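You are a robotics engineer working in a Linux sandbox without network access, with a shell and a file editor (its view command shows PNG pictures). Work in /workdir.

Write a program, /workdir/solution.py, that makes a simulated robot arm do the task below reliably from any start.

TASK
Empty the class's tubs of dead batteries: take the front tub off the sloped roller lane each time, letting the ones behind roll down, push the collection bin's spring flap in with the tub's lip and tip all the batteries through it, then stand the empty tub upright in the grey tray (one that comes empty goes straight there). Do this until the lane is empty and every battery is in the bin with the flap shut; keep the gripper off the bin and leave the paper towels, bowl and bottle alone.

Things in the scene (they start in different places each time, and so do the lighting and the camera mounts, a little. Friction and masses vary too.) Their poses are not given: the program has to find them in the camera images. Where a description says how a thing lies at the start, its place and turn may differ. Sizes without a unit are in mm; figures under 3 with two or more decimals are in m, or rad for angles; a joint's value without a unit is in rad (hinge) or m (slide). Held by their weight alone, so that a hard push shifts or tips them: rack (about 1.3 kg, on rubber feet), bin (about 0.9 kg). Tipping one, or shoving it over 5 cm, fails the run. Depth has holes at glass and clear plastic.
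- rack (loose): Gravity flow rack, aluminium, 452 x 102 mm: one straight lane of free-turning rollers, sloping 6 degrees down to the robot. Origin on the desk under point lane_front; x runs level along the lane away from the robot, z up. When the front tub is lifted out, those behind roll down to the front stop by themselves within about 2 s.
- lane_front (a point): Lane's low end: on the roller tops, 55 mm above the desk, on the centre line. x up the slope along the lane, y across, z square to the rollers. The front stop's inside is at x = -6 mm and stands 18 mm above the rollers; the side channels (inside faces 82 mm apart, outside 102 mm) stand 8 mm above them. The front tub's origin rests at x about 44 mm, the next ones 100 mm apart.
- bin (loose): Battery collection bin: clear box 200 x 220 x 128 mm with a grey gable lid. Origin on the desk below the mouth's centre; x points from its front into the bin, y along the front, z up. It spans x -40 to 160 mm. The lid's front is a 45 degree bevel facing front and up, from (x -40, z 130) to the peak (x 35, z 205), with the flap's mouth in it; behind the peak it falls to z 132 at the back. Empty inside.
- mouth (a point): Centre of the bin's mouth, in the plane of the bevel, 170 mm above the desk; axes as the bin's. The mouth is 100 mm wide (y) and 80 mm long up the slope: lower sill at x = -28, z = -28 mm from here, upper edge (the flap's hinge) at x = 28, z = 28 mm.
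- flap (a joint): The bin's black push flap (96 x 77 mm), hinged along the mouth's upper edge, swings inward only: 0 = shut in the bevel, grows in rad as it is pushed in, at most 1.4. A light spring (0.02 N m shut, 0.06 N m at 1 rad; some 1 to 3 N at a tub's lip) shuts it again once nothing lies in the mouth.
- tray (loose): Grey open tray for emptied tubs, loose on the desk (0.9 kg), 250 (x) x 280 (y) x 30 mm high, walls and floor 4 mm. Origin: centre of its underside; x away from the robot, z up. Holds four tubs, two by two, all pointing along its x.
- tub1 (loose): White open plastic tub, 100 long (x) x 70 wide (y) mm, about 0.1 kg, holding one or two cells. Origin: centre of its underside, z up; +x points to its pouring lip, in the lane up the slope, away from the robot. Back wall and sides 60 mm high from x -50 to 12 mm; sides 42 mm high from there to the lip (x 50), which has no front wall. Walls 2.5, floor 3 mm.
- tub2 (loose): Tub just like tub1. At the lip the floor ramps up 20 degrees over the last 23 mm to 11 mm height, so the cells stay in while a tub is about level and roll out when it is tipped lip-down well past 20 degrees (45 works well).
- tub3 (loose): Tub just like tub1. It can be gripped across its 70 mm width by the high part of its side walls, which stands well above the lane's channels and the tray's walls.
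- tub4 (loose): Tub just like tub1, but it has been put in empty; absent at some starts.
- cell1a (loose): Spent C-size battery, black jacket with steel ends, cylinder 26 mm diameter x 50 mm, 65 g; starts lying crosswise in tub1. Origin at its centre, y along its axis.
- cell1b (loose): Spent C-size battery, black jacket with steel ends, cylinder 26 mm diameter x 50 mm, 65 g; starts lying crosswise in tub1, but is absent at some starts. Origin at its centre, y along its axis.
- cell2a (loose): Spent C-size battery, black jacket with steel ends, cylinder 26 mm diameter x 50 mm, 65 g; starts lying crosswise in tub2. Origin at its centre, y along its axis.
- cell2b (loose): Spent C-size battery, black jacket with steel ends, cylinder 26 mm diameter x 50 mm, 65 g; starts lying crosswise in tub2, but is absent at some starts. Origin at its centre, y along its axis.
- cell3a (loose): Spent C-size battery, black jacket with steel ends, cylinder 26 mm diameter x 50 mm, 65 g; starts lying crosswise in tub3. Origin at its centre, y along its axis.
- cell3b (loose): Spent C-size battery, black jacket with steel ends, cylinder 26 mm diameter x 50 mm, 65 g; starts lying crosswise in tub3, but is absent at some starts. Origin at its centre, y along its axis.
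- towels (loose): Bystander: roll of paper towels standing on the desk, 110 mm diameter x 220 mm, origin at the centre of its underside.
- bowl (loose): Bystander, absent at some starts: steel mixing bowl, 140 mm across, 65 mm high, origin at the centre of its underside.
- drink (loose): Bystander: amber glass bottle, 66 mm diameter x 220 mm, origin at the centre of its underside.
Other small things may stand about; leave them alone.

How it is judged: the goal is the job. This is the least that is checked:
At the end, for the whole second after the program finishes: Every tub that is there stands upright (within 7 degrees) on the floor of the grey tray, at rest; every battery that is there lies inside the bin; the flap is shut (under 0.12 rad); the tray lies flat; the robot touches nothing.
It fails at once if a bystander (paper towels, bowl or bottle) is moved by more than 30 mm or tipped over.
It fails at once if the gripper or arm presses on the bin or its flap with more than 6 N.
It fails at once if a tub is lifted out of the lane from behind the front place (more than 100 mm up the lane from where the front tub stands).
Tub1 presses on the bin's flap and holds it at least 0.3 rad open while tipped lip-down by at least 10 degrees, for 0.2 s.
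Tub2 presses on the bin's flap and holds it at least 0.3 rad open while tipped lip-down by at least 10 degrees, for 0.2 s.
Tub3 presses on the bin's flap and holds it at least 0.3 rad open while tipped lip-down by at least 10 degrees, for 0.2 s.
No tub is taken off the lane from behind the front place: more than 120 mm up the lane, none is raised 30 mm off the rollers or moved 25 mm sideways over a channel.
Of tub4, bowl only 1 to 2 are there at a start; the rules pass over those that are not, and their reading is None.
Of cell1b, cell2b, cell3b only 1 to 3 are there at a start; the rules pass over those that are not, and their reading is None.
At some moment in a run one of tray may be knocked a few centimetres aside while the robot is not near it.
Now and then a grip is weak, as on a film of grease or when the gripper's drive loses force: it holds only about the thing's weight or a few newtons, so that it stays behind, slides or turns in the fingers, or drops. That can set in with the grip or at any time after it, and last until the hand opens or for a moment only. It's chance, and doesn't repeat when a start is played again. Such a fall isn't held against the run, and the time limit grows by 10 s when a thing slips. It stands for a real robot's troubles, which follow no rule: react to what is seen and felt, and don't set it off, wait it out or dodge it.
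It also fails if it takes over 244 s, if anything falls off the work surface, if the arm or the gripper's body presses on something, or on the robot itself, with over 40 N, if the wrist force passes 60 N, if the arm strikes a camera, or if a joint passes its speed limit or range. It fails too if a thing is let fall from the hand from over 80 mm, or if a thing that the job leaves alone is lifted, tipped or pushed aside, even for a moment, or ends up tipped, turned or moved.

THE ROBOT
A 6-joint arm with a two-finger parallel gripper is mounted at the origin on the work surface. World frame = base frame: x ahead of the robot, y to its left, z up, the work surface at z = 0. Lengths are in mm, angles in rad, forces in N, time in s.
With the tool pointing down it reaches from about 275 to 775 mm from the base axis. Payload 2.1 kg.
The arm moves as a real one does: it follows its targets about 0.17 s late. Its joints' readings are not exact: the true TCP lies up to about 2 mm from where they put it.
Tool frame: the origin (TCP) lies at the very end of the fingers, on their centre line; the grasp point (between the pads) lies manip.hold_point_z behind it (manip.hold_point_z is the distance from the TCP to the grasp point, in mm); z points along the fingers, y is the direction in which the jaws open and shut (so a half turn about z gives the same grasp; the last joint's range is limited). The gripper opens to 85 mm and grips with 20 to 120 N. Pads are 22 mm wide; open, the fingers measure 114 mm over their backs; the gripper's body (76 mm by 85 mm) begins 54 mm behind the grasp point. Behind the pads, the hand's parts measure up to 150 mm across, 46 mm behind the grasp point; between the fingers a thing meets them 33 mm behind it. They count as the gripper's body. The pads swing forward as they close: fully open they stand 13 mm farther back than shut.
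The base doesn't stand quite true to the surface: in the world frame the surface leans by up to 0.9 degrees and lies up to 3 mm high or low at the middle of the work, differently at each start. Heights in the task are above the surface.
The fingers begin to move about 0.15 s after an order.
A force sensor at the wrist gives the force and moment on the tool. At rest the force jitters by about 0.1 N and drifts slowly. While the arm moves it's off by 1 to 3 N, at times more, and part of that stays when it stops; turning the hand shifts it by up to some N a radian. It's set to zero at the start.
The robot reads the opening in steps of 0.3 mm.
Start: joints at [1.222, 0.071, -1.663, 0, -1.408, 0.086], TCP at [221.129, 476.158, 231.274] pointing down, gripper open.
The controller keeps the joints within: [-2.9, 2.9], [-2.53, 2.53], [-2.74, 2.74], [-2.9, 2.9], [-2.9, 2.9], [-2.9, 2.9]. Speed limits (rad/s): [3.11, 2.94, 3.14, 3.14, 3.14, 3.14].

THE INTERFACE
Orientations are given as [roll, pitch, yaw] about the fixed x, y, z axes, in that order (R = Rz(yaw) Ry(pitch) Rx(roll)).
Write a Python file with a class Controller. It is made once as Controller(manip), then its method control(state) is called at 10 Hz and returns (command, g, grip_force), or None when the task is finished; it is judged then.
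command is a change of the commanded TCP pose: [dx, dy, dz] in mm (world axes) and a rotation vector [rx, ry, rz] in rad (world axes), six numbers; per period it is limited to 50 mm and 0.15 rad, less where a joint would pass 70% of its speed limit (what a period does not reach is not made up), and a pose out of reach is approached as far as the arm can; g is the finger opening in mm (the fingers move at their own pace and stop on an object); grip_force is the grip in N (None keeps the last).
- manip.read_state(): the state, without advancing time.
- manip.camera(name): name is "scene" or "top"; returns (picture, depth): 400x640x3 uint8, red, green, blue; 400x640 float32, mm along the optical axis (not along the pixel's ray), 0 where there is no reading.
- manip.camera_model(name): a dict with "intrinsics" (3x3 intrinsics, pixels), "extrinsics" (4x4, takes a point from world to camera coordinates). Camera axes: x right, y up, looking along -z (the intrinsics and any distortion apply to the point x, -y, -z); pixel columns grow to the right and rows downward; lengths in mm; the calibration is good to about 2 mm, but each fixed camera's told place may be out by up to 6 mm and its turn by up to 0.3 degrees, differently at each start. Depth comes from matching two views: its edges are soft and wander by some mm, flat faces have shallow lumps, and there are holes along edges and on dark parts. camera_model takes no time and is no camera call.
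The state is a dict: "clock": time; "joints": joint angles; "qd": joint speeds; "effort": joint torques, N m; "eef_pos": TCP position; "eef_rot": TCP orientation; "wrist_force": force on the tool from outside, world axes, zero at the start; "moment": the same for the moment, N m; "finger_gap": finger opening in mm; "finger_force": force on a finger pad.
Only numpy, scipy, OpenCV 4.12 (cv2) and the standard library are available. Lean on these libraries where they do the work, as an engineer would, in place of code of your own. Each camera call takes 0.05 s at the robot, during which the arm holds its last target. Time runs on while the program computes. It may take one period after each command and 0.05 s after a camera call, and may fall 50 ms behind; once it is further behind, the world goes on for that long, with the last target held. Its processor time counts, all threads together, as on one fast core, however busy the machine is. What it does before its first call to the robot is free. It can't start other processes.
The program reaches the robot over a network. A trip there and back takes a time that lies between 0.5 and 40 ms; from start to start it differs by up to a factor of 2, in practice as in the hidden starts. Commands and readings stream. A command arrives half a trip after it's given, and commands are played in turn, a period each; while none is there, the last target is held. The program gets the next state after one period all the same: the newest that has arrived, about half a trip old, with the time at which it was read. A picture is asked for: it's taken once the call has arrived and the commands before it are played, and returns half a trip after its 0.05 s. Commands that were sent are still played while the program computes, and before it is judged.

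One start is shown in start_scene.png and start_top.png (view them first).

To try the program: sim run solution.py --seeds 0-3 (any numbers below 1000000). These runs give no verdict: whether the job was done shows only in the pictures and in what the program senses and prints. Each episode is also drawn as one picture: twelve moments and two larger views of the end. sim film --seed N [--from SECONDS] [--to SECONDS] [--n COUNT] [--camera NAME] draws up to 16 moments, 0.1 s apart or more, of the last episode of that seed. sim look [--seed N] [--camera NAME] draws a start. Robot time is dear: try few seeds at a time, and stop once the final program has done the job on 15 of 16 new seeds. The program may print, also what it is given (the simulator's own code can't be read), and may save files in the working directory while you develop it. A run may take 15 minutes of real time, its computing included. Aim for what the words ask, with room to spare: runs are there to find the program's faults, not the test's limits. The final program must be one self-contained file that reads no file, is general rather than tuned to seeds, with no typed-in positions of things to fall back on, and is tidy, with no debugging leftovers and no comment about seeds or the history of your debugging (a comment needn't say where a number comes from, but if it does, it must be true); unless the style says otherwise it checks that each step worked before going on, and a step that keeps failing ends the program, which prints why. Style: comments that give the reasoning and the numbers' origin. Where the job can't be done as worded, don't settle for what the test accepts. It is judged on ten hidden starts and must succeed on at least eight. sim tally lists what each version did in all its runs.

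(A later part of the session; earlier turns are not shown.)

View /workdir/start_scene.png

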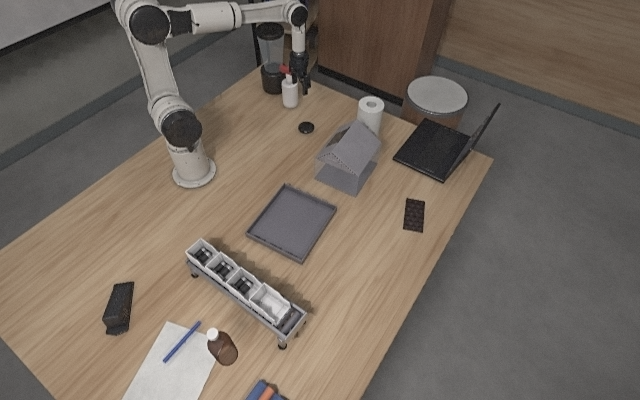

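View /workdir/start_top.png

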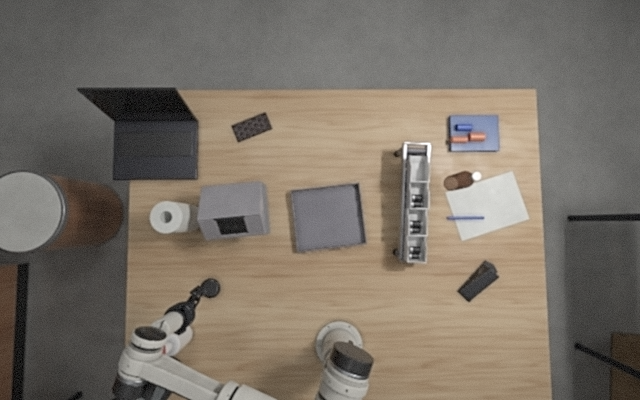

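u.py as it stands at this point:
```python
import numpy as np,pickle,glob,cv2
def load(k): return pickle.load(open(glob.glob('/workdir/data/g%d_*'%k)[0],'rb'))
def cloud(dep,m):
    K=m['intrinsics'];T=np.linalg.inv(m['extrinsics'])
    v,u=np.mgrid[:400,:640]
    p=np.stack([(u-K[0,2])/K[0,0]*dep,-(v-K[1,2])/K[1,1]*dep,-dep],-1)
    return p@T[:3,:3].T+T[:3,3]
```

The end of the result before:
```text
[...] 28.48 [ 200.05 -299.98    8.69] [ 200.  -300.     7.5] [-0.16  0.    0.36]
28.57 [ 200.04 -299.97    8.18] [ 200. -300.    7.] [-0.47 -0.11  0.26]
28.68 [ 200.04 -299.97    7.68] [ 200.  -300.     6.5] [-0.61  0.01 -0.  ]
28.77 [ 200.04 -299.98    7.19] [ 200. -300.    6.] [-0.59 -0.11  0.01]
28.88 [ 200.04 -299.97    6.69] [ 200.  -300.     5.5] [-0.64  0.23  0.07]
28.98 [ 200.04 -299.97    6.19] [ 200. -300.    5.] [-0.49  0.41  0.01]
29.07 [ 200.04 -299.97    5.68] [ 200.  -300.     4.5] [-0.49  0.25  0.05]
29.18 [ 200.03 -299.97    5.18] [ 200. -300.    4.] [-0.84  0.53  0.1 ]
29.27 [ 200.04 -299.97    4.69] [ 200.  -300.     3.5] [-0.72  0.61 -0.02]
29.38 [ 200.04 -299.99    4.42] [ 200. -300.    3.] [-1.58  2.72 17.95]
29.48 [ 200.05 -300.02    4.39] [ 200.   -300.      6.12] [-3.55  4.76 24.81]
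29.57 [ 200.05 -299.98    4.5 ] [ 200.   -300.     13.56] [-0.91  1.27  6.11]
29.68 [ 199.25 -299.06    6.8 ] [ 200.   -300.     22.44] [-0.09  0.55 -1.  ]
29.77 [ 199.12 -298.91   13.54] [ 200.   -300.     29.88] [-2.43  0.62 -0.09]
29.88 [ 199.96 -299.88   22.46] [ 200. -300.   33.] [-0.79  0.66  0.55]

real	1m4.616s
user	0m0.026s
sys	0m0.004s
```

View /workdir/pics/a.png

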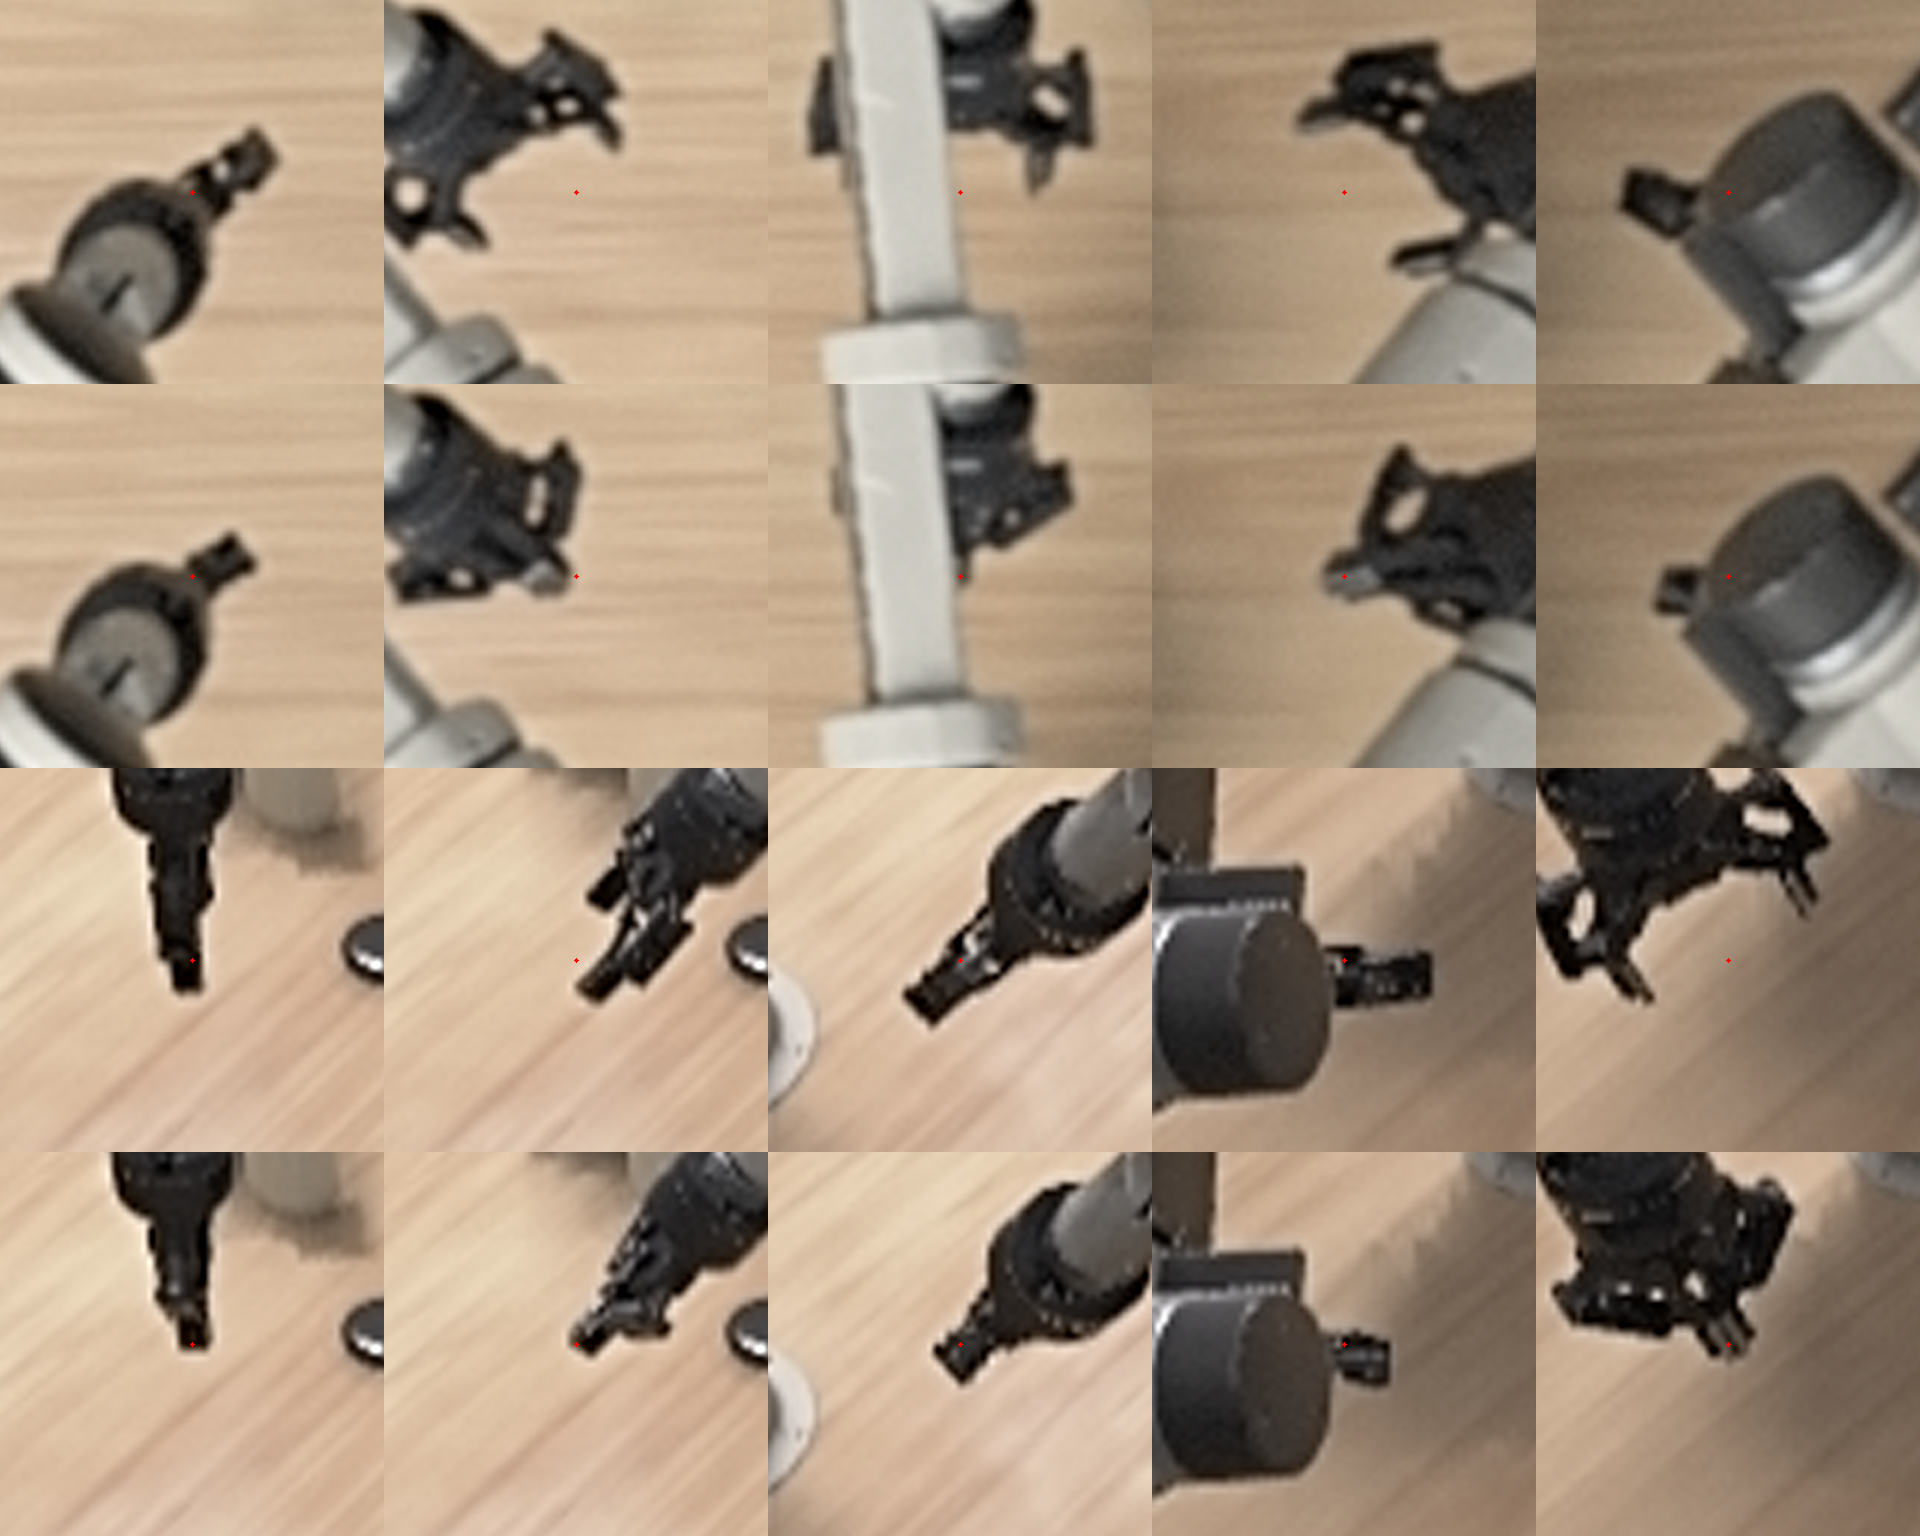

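```bash
cd /workdir; cat > p1.py <<'E'
from u import *
np.set_printoptions(precision=2,suppress=True,linewidth=200)
def avg(F):
    D=np.array([f[1] for f in F]);return np.mean([f[0] for f in F],0).astype(np.float32),D.sum(0)/np.maximum((D>0).sum(0),1)
def plane(P):
    P=P.reshape(-1,3);P=P[(P[:,0]>150)&(P[:,0]<850)&(abs(P[:,1])<550)&(abs(P[:,2])<25)]
    A=np.c_[P[:,:2]-[450,0],np.ones(len(P))];k=np.ones(len(P),bool)
    for t in(12,8,6,5,5):
        c=np.linalg.lstsq(A[k],P[k,2],rcond=None)[0];k=abs(A@c-P[:,2])<t
    return c
rows=[]
for k in range(12):
    d=load(k);o=[]
    for n in('top','scene'):
        im,dep=avg(d[n]);P=cloud(dep,d[n+'_model']);c=plane(P);o+=[np.degrees(c[:2]),round(c[2],1),round(c@[-250,-300,1],1)]
        if k<2:
            r=P[...,2]-(P[...,0]-450)*c[0]-P[...,1]*c[1]-c[2]
            rows.append(cv2.applyColorMap(np.clip(cv2.blur(r,(5,5))*16+128,0,255).astype(np.uint8),cv2.COLORMAP_TURBO))
    print(k,*o)
cv2.imwrite('pics/a.png',np.vstack([np.hstack(rows[:2]),np.hstack(rows[2:])]))
# kinematics
from scipy.optimize import least_squares
from scipy.spatial.transform import Rotation as Rot
log,_,_=pickle.load(open('cal/c0.pkl','rb'))
Q=np.array([l[0]['joints'] for l in log]);X=np.array([l[0]['eef_pos'] for l in log]);R=Rot.from_euler('xyz',[l[0]['eef_rot'] for l in log]).as_matrix()
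def f(p):
    W=X-R[:,:,2]*p[0]; a=Q[:,1];b=Q[:,1]-Q[:,2]
    r=p[1]*np.sin(a)+p[2]*np.sin(b);z=p[3]+p[1]*np.cos(a)+p[2]*np.cos(b)
    c,s=np.cos(Q[:,0]),np.sin(Q[:,0])
    return (W-np.c_[r*c-p[4]*s,r*s+p[4]*c,z]).ravel()
r=least_squares(f,[300,400,400,250,0]);print(r.x,abs(r.fun).max())
E
python3 p1.py
```

View /workdir/pics/a.png

```text
0 [-0.08  0.55] 5.2 2.7 [-0.27  0.7 ] 6.9 4.4
1 [-0.74  0.24] -2.2 -0.2 [-0.62  0.14] -2.3 -0.3
2 [0.36 0.58] 3.0 -1.7 [0.14 0.92] -3.4 -8.8
3 [0.83 0.  ] 3.7 0.1 [0.92 0.14] -6.7 -11.4
4 [-0.59 -0.17] 1.8 5.3 [-0.69 -0.06] 7.2 10.5
5 [-0.1   0.83] 3.5 -0.4 [-0.27  0.66] -2.8 -5.0
6 [-0.58 -0.02] 6.9 9.5 [-0.52  0.17] 0.0 1.4
7 [0.65 0.67] -1.8 -8.1 [0.24 0.75] -1.9 -6.9
8 [-0.34  0.  ] 3.3 4.8 [-0.17 -0.26] -3.2 -1.1
9 [-0.53 -0.28] 5.6 9.4 [-0.4  -0.03] 5.8 7.7
10 [-0.68  0.51] -1.0 -0.7 [-0.53  0.46] 8.2 8.1
11 [ 0.12 -0.33] 1.2 2.3 [ 0.13 -0.32] -4.4 -3.3
[316.43 336.53 501.93 291.42 -44.96] 3.689943942473974
```

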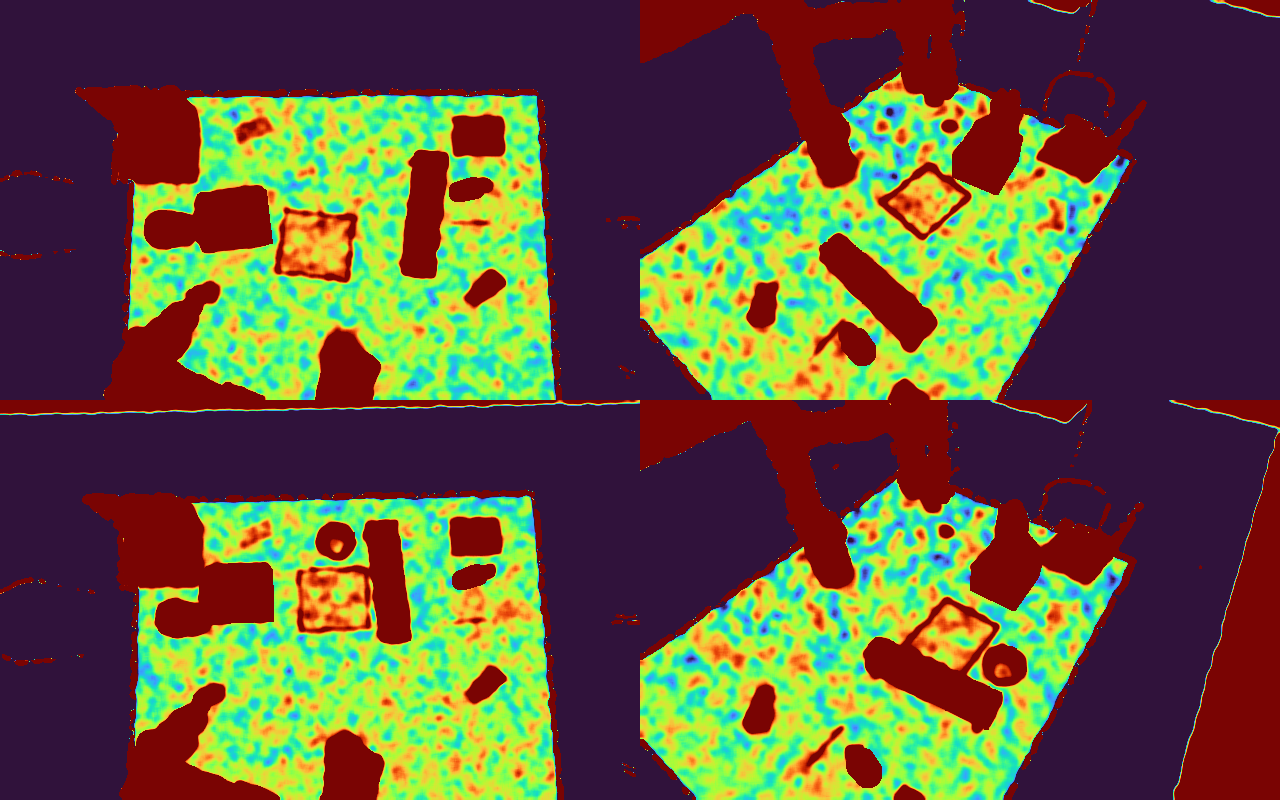

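```bash
cd /workdir; cat > v4.py <<'E'
from u import *
rows=[]
for k,(a,b),(c,e) in((0,(420,235),(215,265)),(4,(406,220),(245,272)),(6,(426,230),(215,285)),(8,(418,225),(220,282))):
    d=load(k);r=[]
    for n,(u,v) in(('top',(a,b)),('scene',(c,e))):
        im=np.mean([x[0] for x in d[n]],0)[...,::-1]
        D=np.array([a[1] for a in d[n]]);dep=D.sum(0)/np.maximum((D>0).sum(0),1)
        z=cloud(dep,d[n+'_model'])[...,2]
        col=cv2.applyColorMap(np.clip((z-30)*255/110,0,255).astype(np.uint8),cv2.COLORMAP_TURBO);col[dep==0]=0
        w=30 if n=='top' else 45
        for x in (im.astype(np.uint8),col): r.append(cv2.resize(x[v-45:v+45,u-w:u+w],None,fx=5,fy=5,interpolation=cv2.INTER_CUBIC))
    rows.append(np.hstack(r))
cv2.imwrite('pics/a.png',np.vstack(rows))
E
python3 v4.py
```

View /workdir/pics/a.png

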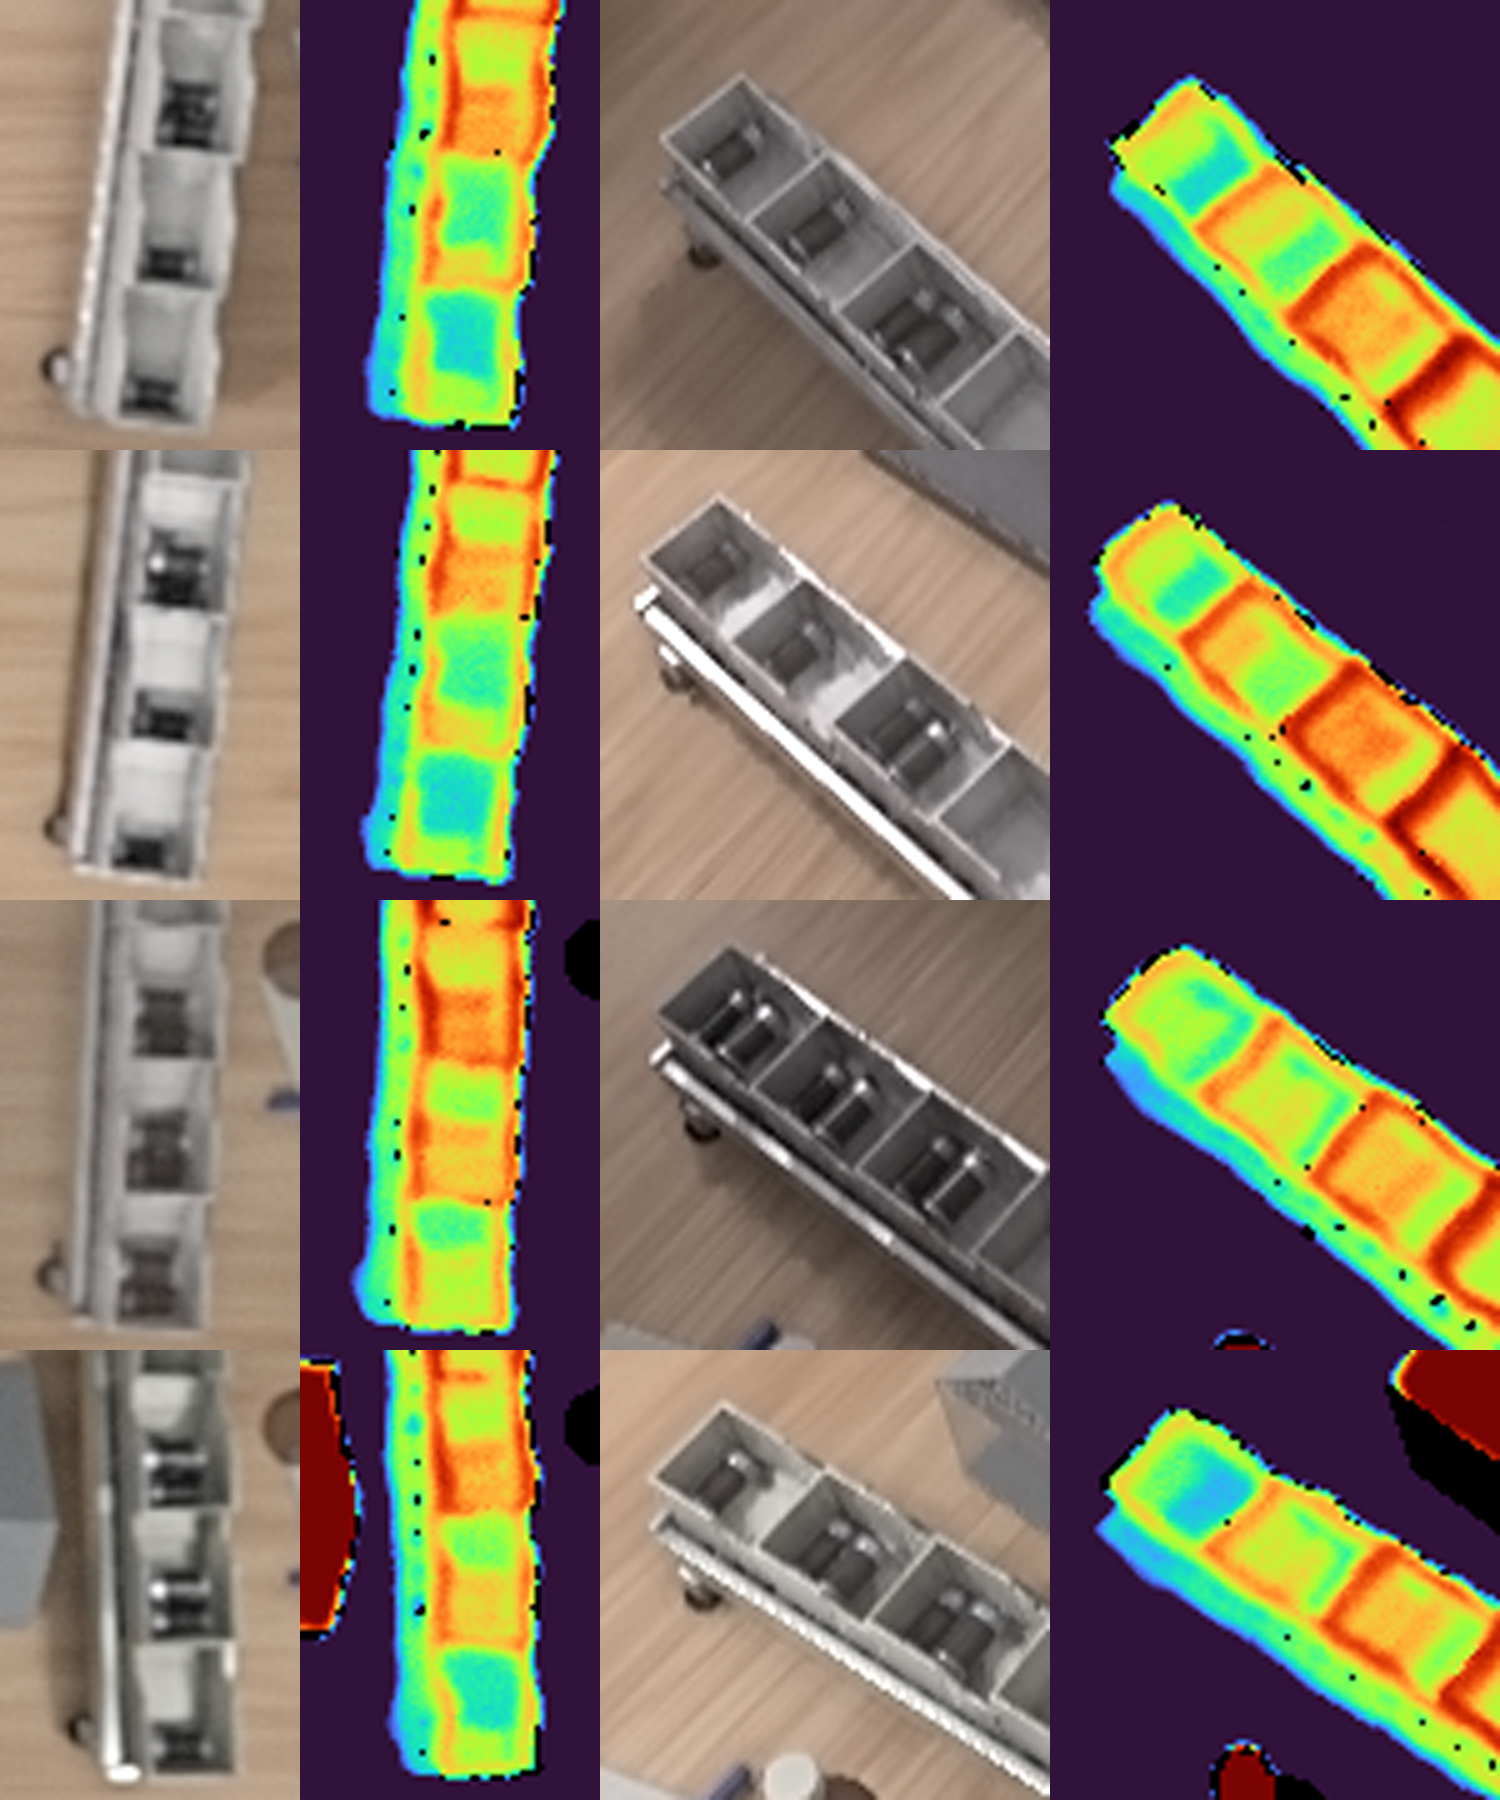

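```bash
cd /workdir; cat > part_see.py <<'E'
import itertools

import cv2
import numpy as np
from scipy.optimize import least_squares
from scipy.spatial.transform import Rotation

DEG = np.pi / 180
CAMERAS = ("top", "scene")

# ---- Sizes from the task description (mm) ----
LANE_SLOPE = 6 * DEG
LANE_HEIGHT = 55.0
FRONT_PLACE = 44.0            # the front tub's origin, up the lane
TUB_LENGTH, TUB_WIDTH, TUB_HEIGHT = 100.0, 70.0, 60.0
SILL = (-28.0, 0.0, 142.0)    # lower edge of the mouth, in the bin's frame
TRAY_HALF = (125.0, 140.0)
TRAY_HEIGHT, TRAY_FLOOR = 30.0, 4.0
CELL_DIAMETER, CELL_LENGTH = 26.0, 50.0

# ---- Plan view of everything the arm can reach (775 mm) ----
MAP_STEP = 4.0                # about one pixel of the top camera on the desk
MAP_X = np.arange(60.0, 960.0, MAP_STEP)
MAP_Y = np.arange(-760.0, 760.0, MAP_STEP)
MAP_XY = np.stack(np.meshgrid(MAP_X, MAP_Y, indexing="ij"), -1)


class StepFailed(Exception):
    """A step has failed for good; the message says why."""


# ------------------------------------------------------------------ geometry

def pose(x=0.0, y=0.0, z=0.0, yaw=0.0, pitch=0.0, roll=0.0):
    """4x4 pose, or a stack of them if given arrays. Positive pitch dips the x axis."""
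    x, y, z, yaw, pitch, roll = np.broadcast_arrays(x, y, z, yaw, pitch, roll)
    T = np.zeros(x.shape + (4, 4))
    T[..., :3, :3] = Rotation.from_euler("xyz", np.stack([roll, pitch, yaw], -1)).as_matrix()
    T[..., :3, 3] = np.stack([x, y, z], -1)
    T[..., 3, 3] = 1.0
    return T


def inv(T):
    return np.linalg.inv(T)


def apply(T, points):
    """Points given in frame T (one pose or a stack), expressed in its parent frame."""
    shift = T[:3, 3] if T.ndim == 2 else T[:, None, :3, 3]
    return np.asarray(points, float) @ np.swapaxes(T[..., :3, :3], -1, -2) + shift


def yaw_of(T):
    return np.arctan2(T[1, 0], T[0, 0])


def turn_between(A, B):
    """Rotation vector, in the parent frame, that turns A into B."""
    return Rotation.from_matrix(B[:3, :3] @ A[:3, :3].T).as_rotvec()


def box_points(xs, ys, zs):
    return np.array(list(itertools.product(xs, ys, zs)), float)


def footprint(T, xs, ys):
    """Map mask of a rectangle given in frame T."""
    local = (MAP_XY - T[:2, 3]) @ pose(yaw=yaw_of(T))[:2, :2]
    return ((local[..., 0] > xs[0]) & (local[..., 0] < xs[1])
            & (local[..., 1] > ys[0]) & (local[..., 1] < ys[1]))


def map_index(xy):
    index = np.rint((np.asarray(xy)[..., :2] - MAP_XY[0, 0]) / MAP_STEP).astype(int)
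    return np.clip(index[..., 0], 0, len(MAP_X) - 1), np.clip(index[..., 1], 0, len(MAP_Y) - 1)


def clearance_map(blocked):
    """Distance in mm from every map cell to the nearest blocked one."""
    return MAP_STEP * cv2.distanceTransform((~blocked).astype(np.uint8), cv2.DIST_L2, 5)


# ------------------------------------------------------------------- cameras

def sample(image, pixels):
    """Bilinear lookup at pixels shaped (n, 2) or (m, n, 2)."""
    grid = np.asarray(pixels, np.float32).reshape(-1, pixels.shape[-2], 2)
    values = cv2.remap(image, grid, None, cv2.INTER_LINEAR, borderMode=cv2.BORDER_REPLICATE)
    return values.reshape(pixels.shape[:-1] + image.shape[2:])


class Camera:
    """Pinhole camera with OpenCV's axes, placed in the working frame by `placement`."""

    def __init__(self, K, placement, depth_scale=1.0):
        self.K, self.placement, self.depth_scale = K, placement, depth_scale
        self.position = placement[:3, 3]
        self.from_parent = inv(placement)

    @classmethod
    def told(cls, model):
        return cls(model["intrinsics"], inv(model["extrinsics"]) @ np.diag([1.0, -1.0, -1.0, 1.0]))

    def seen_from(self, frame):
        return Camera(self.K, inv(frame) @ self.placement, self.depth_scale)

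    def project(self, points):
        """Pixels and depths of points."""
        p = apply(self.from_parent, points)
        return p[..., :2] / p[..., 2:] * np.diag(self.K)[:2] + self.K[:2, 2], p[..., 2]

    def unproject(self, pixels, depth):
        rays = (pixels - self.K[:2, 2]) / np.diag(self.K)[:2]
        return apply(self.placement, np.dstack([rays * depth[..., None], depth]))


def capture(manip, name, frames):
    """Mean picture and depth of a few frames: one frame's depth jitters by about 4 mm."""
    pictures, depths = map(np.array, zip(*(manip.camera(name) for _ in range(frames))))
    readings = np.maximum((depths > 0).sum(0), 1).astype(np.float32)
    return pictures.mean(0, dtype=np.float32), depths.sum(0) / readings


class View:
    """What one camera saw at one moment."""

    def __init__(self, camera, colour, depth):
        self.camera, self.colour = camera, colour
        self.depth = (depth * camera.depth_scale).astype(np.float32)
        # Logarithms make contrasts independent of the lighting. Blue sets the white tubs
        # off best against the wood; warmth tells wood (high) from all that is grey or white.
        logs = np.log(colour + 12)
        self.brightness = np.ascontiguousarray(logs[..., 2])
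        self.warmth = logs[..., 0] - logs[..., 2]

    def cloud(self):
        """Point of every pixel; holes in the depth come out at the camera itself."""
        rows, columns = np.indices(self.depth.shape)
        return self.camera.unproject(np.dstack([columns, rows]), self.depth)

    def plan(self):
        """Plan view: height of the highest surface (NaN where none is seen) and its colour."""
        points = self.cloud()[self.depth > 0]
        keep = ((points[:, 0] > MAP_X[0]) & (points[:, 0] < MAP_X[-1])
                & (points[:, 1] > MAP_Y[0]) & (points[:, 1] < MAP_Y[-1]))
        unseen = -1000.0
        height = np.full(MAP_XY.shape[:2], unseen, np.float32)
        np.maximum.at(height, map_index(points[keep]), points[keep, 2].astype(np.float32))
        # Close the one-cell gaps that the pixel raster leaves.
        height = np.where(height > unseen, height, cv2.dilate(height, np.ones((3, 3), np.uint8)))
        pixels = self.camera.project(np.dstack([MAP_XY, np.maximum(height, 0)]))[0]
        return np.where(height > unseen, height, np.nan), sample(self.colour, pixels)

    def hides(self, points, margin=45.0):
        """Whether something stands well in front of each point."""
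        pixels, depth = self.camera.project(points)
        seen = sample(cv2.dilate(self.depth, np.ones((2, 2), np.uint8)), np.rint(pixels))
        return seen < depth - margin


def desk_points(view):
    """Four points spanning the work area on the plane that the view sees as the desk."""
    points = view.cloud()[::2, ::2].reshape(-1, 3)
    points = points[(np.abs(points - (500, 0, 0)) < (350, 550, 25)).all(1)]
    design = np.c_[points[:, :2], np.ones(len(points))]
    on_desk = np.ones(len(points), bool)
    for band in (12, 8, 6, 5, 5):     # narrows to the depth's own scatter
        plane = np.linalg.lstsq(design[on_desk], points[on_desk, 2], rcond=None)[0]
        on_desk = np.abs(design @ plane - points[:, 2]) < band
    corners = box_points((250, 750), (-400, 400), (1,))
    return np.c_[corners[:, :2], corners @ plane]


def find_fingertip(view, tool):
    """Pixel of the TCP, from the outline of the shut fingers against the wood, or None."""
    zoom, half, reach = 4, 7, 6       # the told cameras are out by up to 13 mm, or 4 pixels
    centre = view.camera.project(tool[None, :3, 3])[0][0]

    def outline(xs, ys, zs, blur):
        pixels = view.camera.project(apply(tool, box_points(xs, ys, zs)))[0]
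        hull = cv2.convexHull(np.rint(((pixels - centre + half) * zoom) * 16).astype(np.int32))
        image = np.zeros((2 * half * zoom + 1,) * 2, np.float32)
        cv2.fillConvexPoly(image, hull, 1.0, shift=4)
        return cv2.GaussianBlur(image, (0, 0), blur * zoom) if blur else image

    # The shut pads form a block 22 mm by about 16 mm. Only its last 16 mm are compared,
    # because the fingers widen behind that.
    template = -outline((-11, 11), (-8, 8), (-60, 0), 0.7)
    window = outline((-11, 11), (-18, 18), (-16, 12), 0)
    steps = np.arange(-(half + reach) * zoom, (half + reach) * zoom + 1) / zoom
    patch = sample(view.colour, centre + np.dstack(np.meshgrid(steps, steps)))
    # Red less most of the blue is high on wood and low on black and on grey glints alike.
    match = cv2.matchTemplate(patch[..., 0] - 0.7 * patch[..., 2], template,
                              cv2.TM_CCOEFF_NORMED, mask=window)
    _, quality, _, place = cv2.minMaxLoc(np.nan_to_num(match, posinf=0, neginf=0))
    return centre + np.array(place) / zoom - reach if quality > 0.8 else None


def calibrate(told, planes, sightings=(), touches=()):
    """The desk's frame in the world, and the cameras corrected to agree with the arm.

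    planes: per camera, points on the desk as it sees it. sightings: (camera, TCP, pixel).
    touches: TCP positions at which the fingers met the desk. Every residual is divided by
    its expected size; those of the cameras are half the limits that the task states.
    """
    def unpack(x):
        cameras = {}
        for name, p in zip(CAMERAS, x[3:].reshape(2, 7)):
            change = pose(*3.0 * p[:3], *0.15 * DEG * p[3:6])
            cameras[name] = Camera(told[name].K, told[name].placement @ change, 1 + 0.002 * p[6])
        return pose(z=x[0], pitch=x[1] * DEG, roll=x[2] * DEG), cameras

    def residuals(x):
        desk, cameras = unpack(x)
        out = [x[3:]]
        for name, camera in cameras.items():
            local = apply(told[name].from_parent, planes[name]) * camera.depth_scale
            out.append(apply(inv(desk) @ camera.placement, local)[:, 2] / 0.7)
        out += [(cameras[name].project([tcp])[0][0] - pixel) / 0.35 for name, tcp, pixel in sightings]
        out += [apply(inv(desk), [tcp])[:, 2] / 0.4 for tcp in touches]
        return np.concatenate(out)

    return unpack(least_squares(residuals, np.zeros(17), loss="soft_l1", f_scale=2.0).x)


# --------------------------------------------------------------- wire models

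class Wire:
    """Edges of a thing, as points 6 mm apart, and the contrast expected across them.

    An edge is a thin bright line ("ridge"), or a step in brightness or warmth that rises
    towards the right-hand side of its direction as the camera sees it.
    """

    def __init__(self, kind, *paths):
        self.kind = kind
        points, tangents = [], []
        for path in paths:
            for a, b in itertools.pairwise(np.array(path, float)):
                length = np.linalg.norm(b - a)
                count = max(1, round(length / 6))
                points += [a + (b - a) * (i + 0.5) / count for i in range(count)]
                tangents += [(b - a) / length] * count
        self.points, self.tangents = np.array(points), np.array(tangents)

    def contrast(self, view, poses):
        """Contrast at every point for every pose, from -1 to 1; 0 where it is hidden."""
        points = apply(poses, self.points)
        pixels = view.camera.project(points)[0]
        along = view.camera.project(apply(poses, self.points + self.tangents))[0] - pixels
        across = along[..., ::-1] * (-1, 1) / (np.linalg.norm(along, axis=-1, keepdims=True) + 1e-6)
        if self.kind == "ridge":
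            image = view.brightness
            sides = sample(image, pixels + 1.5 * across) + sample(image, pixels - 1.5 * across)
            value = (sample(image, pixels) - sides / 2) / 0.35
        else:
            image, full = (view.warmth, 0.4) if self.kind == "warmth" else (view.brightness, 1.2)
            value = (sample(image, pixels + across) - sample(image, pixels - across)) / full
        # Saturating keeps a single glint from outvoting the rest of the outline.
        return np.where(view.hides(points), 0.0, np.tanh(value))


def fit(sights, start, **spans):
    """Best pose near `start`, and its mean contrast. sights: (view, wire) pairs.

    spans: axis=(half range, step) in the thing's own frame. The whole grid is searched
    first, since edges have many local optima; finer grids then close in on the best.
    """
    ticks = [np.arange(-half, half + step / 2, step) for half, step in spans.values()]
    steps = np.array([step for _, step in spans.values()], float)
    for _ in range(4):
        grid = np.array(list(itertools.product(*ticks)))
        poses = start @ pose(**dict(zip(spans, grid.T)))
        scores = np.hstack([wire.contrast(view, poses) for view, wire in sights]).mean(1)
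        best = scores.argmax()
        steps /= 2
        ticks = [value + step * np.arange(-2, 3) for value, step in zip(grid[best], steps)]
    return poses[best], scores[best]


def tub_rim(x=0.0):
    """Paths along the middle of the tops of a tub's 2.5 mm walls."""
    return ([(x + 12, 33.75, 60), (x - 48.75, 33.75, 60), (x - 48.75, -33.75, 60), (x + 12, -33.75, 60)],
            [(x + 14, 33.75, 42), (x + 50, 33.75, 42)], [(x + 14, -33.75, 42), (x + 50, -33.75, 42)])


TUB_RIM = Wire("ridge", *tub_rim())
FIRST_THREE_RIMS = Wire("ridge", *(path for i in range(3) for path in tub_rim(i * TUB_LENGTH)))
# Both run anticlockwise seen from above, so that the outside is on the right.
MOUTH_EDGE = Wire("brightness", [(-28, -50, 142), (28, -50, 198), (28, 50, 198), (-28, 50, 142),
                                 (-28, -50, 142)])
LID_EDGE = Wire("warmth", [(-40, -110, 130), (35, -110, 205), (160, -110, 132), (160, 110, 132),
                           (35, 110, 205), (-40, 110, 130), (-40, -110, 130)])


def tray_outline(view, tray):
    """The tray's silhouette: a wall's foot where the camera sees its outside, else its top."""
    corners = np.array([(-1, -1), (1, -1), (1, 1), (-1, 1), (-1, -1)]) * TRAY_HALF
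    eye = apply(inv(tray), view.camera.position)[:2]
    paths = []
    for a, b in itertools.pairwise(corners):
        middle = (a + b) / 2
        z = 0.0 if (eye - middle) @ middle > 0 else TRAY_HEIGHT
        paths.append([(*a, z), (*b, z)])
    return Wire("warmth", *paths)


# ------------------------------------------------------------ finding things

def match_plan(layers, half_size, yaws):
    """Rough pose of a thing in plan view, and its score (1 for a perfect match).

    layers: (map, template) pairs. Maps hold -1 to 1, with 0 for unknown; a template is a
    function of the thing's own x and y that says which sign is expected there.
    """
    cells = int(half_size / MAP_STEP)
    ticks = np.arange(-cells, cells + 1) * MAP_STEP
    x, y = np.meshgrid(ticks, ticks, indexing="ij")
    best = (None, -np.inf)
    for yaw in yaws:
        c, s = np.cos(yaw), np.sin(yaw)
        score = 0.0
        for layer, template in layers:
            kernel = template(c * x + s * y, c * y - s * x).astype(np.float32)
            # What must be there and what must not be there count half each.
            kernel /= 2 * np.where(kernel > 0, (kernel > 0).sum(), (kernel < 0).sum())
            score = score + cv2.filter2D(layer.astype(np.float32), -1, kernel,
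                                         borderType=cv2.BORDER_CONSTANT) / len(layers)
        peak = np.unravel_index(score.argmax(), score.shape)
        if score[peak] > best[1]:
            best = (pose(*MAP_XY[peak], yaw=yaw), score[peak])
    return best


def block(xs, ys, margin):
    """Template: +1 on a rectangle, -1 on a band around it."""
    def template(x, y):
        outside = np.maximum.reduce([xs[0] - x, x - xs[1], ys[0] - y, y - ys[1]])
        return np.where(outside < 0, 1, np.where(outside < margin, -1, 0))
    return template


def signed(condition, known):
    return np.where(known, np.where(condition, 1.0, -1.0), 0.0)


FACING_ROBOT = np.arange(-45, 46, 3) * DEG    # rack, bin and tray all have x away from the robot


def find_bin(views):
    height, _ = views["top"].plan()
    known = np.isfinite(height)
    lid = signed((height > 120) & (height < 215), known)
    ridge = signed(height > 175, known)

    def ridge_template(x, y):     # the roof is above 175 mm from x = 5 to 86
        return block((5, 86), (-200, 200), 200)(x, y) * (block((-40, 160), (-110, 110), 0)(x, y))

    rough, score = match_plan([(lid, block((-40, 160), (-110, 110), 20)), (ridge, ridge_template)],
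                              225, FACING_ROBOT)
    if score < 0.6:
        raise StepFailed("the bin is not to be seen")
    return refit_bin(views, rough)[0]


def refit_bin(views, near):
    # The scene camera sees the flap almost edge-on, so only the top camera is used.
    top = views["top"]
    return fit([(top, MOUTH_EDGE), (top, MOUTH_EDGE), (top, LID_EDGE)], near,
               x=(12, 3), y=(12, 3), yaw=(6 * DEG, 2 * DEG))


def find_lane(views, bin_pose):
    """Pose of the front place: the frame of a tub that rests against the stop."""
    height, _ = views["top"].plan()
    known = np.isfinite(height) & ~footprint(bin_pose, (-50, 170), (-120, 120))
    raised = signed((height > 40) & (height < 175), known)
    centre, score = match_plan([(raised, block((-226, 226), (-51, 51), 20))], 260, FACING_ROBOT)
    if score < 0.6:
        raise StepFailed("the rack is not to be seen")
    # The rack ends about 12 mm before the lane's origin, just outside the front stop.
    rough = centre @ pose(x=-214, z=LANE_HEIGHT, pitch=-LANE_SLOPE) @ pose(x=FRONT_PLACE)
    place, _ = fit([(view, FIRST_THREE_RIMS) for view in views.values()], rough,
                   x=(18, 3), y=(12, 3), yaw=(3 * DEG, 0.75 * DEG))
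    return place


def find_tray(views, near=None):
    """The tray's pose: anywhere while it is empty, or within a knock of `near`."""
    height, colour = views["top"].plan()
    warmth = np.log(colour[..., 0] + 12) - np.log(colour[..., 2] + 12)
    wood = np.median(warmth[np.abs(height) < 3])
    grey = signed(warmth < wood / 2, height < 80)
    layers = [(grey, block((-125, 125), (-140, 140), 16))]
    if near is None:
        # Its rim, which depth blurs to some 12 mm, tells it from other flat grey things.
        def rim(x, y):
            off_rim = np.abs(np.maximum(np.abs(x) - 123, np.abs(y) - 138))
            return np.where(off_rim < 5, 1, np.where((off_rim > 12) & (off_rim < 24), -1, 0))
        layers.append((np.nan_to_num(np.clip(height / 5 - 1.6, -1, 1)) * (height < 40), rim))
        yaws = FACING_ROBOT
    else:
        grey *= footprint(near, (-240, 240), (-255, 255))
        yaws = yaw_of(near) + np.arange(-18, 19, 3) * DEG
    rough, _ = match_plan(layers, 220, yaws)
    return fit([(view, tray_outline(view, rough)) for view in views.values()], rough,
               x=(15, 3), y=(15, 3), yaw=(4.5 * DEG, 1.5 * DEG))
E
cat > dbg.py <<'E'
import numpy as np,cv2
def overlay(S,view,items,centre,half=45,z=5):
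    uv=view.camera.project(np.array([centre]))[0][0]
    A=np.array([[z,0,z*(half-uv[0])],[0,z,z*(half-uv[1])]])
    c=cv2.warpAffine(np.ascontiguousarray(view.colour[...,::-1]).astype(np.uint8),A,(2*half*z,)*2,flags=cv2.INTER_CUBIC)
    for w,T in items:
        for p in view.camera.project(S.apply(T,w.points))[0]:
            q=A@[*p,1];cv2.circle(c,(int(round(q[0])),int(round(q[1]))),1,(0,0,255),-1)
    return c
E
cat > t1.py <<'E'
import part_see as S,time
from u import *
from dbg import *
np.set_printoptions(precision=1,suppress=True,linewidth=200)
rows=[]
for k in range(12):
    d=load(k);raw={}
    for n in S.CAMERAS:
        it=iter(d[n]);m=type('M',(),{'camera':staticmethod(lambda _:next(it))});raw[n]=S.capture(m,n,4)
    t=time.process_time()
    told={n:S.Camera.told(d[n+'_model']) for n in raw}
    desk,c=S.calibrate(told,{n:S.desk_points(S.View(told[n],*raw[n])) for n in raw})
    V={n:S.View(c[n].seen_from(desk),*raw[n]) for n in raw}
    b=S.find_bin(V);l=S.find_lane(V,b);tr,ts=S.find_tray(V)
    f=lambda T:np.r_[T[:2,3],S.yaw_of(T)/S.DEG]
    tb=[S.fit([(v,S.TUB_RIM)],l,x=(12,3),y=(12,3),yaw=(.1,.05)) for v in V.values()]
    print(k,f(b),round(S.refit_bin(V,b)[1],2),f(l),f(tr),round(ts,2),[(f(a)-f(l),round(float(s),2)) for a,s in tb],round(time.process_time()-t,1))
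    if k in(0,4,6,8,9):
      rows.append(np.hstack([overlay(S,V['top'],[(S.MOUTH_EDGE,b),(S.LID_EDGE,b)],S.apply(b,[50,0,150]),48,4),overlay(S,V['top'],[(S.tray_outline(V['top'],tr),tr)],tr[:3,3],48,4),overlay(S,V['scene'],[(S.tray_outline(V['scene'],tr),tr)],tr[:3,3],48,4)]+[overlay(S,v,[(S.FIRST_THREE_RIMS,l)],S.apply(l,[90,0,40]),48,4) for v in V.values()]))
cv2.imwrite('pics/a.png',np.vstack(rows))
E
python3 t1.py
```

View /workdir/pics/a.png

```text
Traceback (most recent call last):
  File "/workdir/t1.py", line 14, in <module>
    b=S.find_bin(V);l=S.find_lane(V,b);tr,ts=S.find_tray(V)
                      ~~~~~~~~~~~^^^^^
  File "/workdir/part_see.py", line 381, in find_lane
    raise StepFailed("the rack is not to be seen")
part_see.StepFailed: the rack is not to be seen
```

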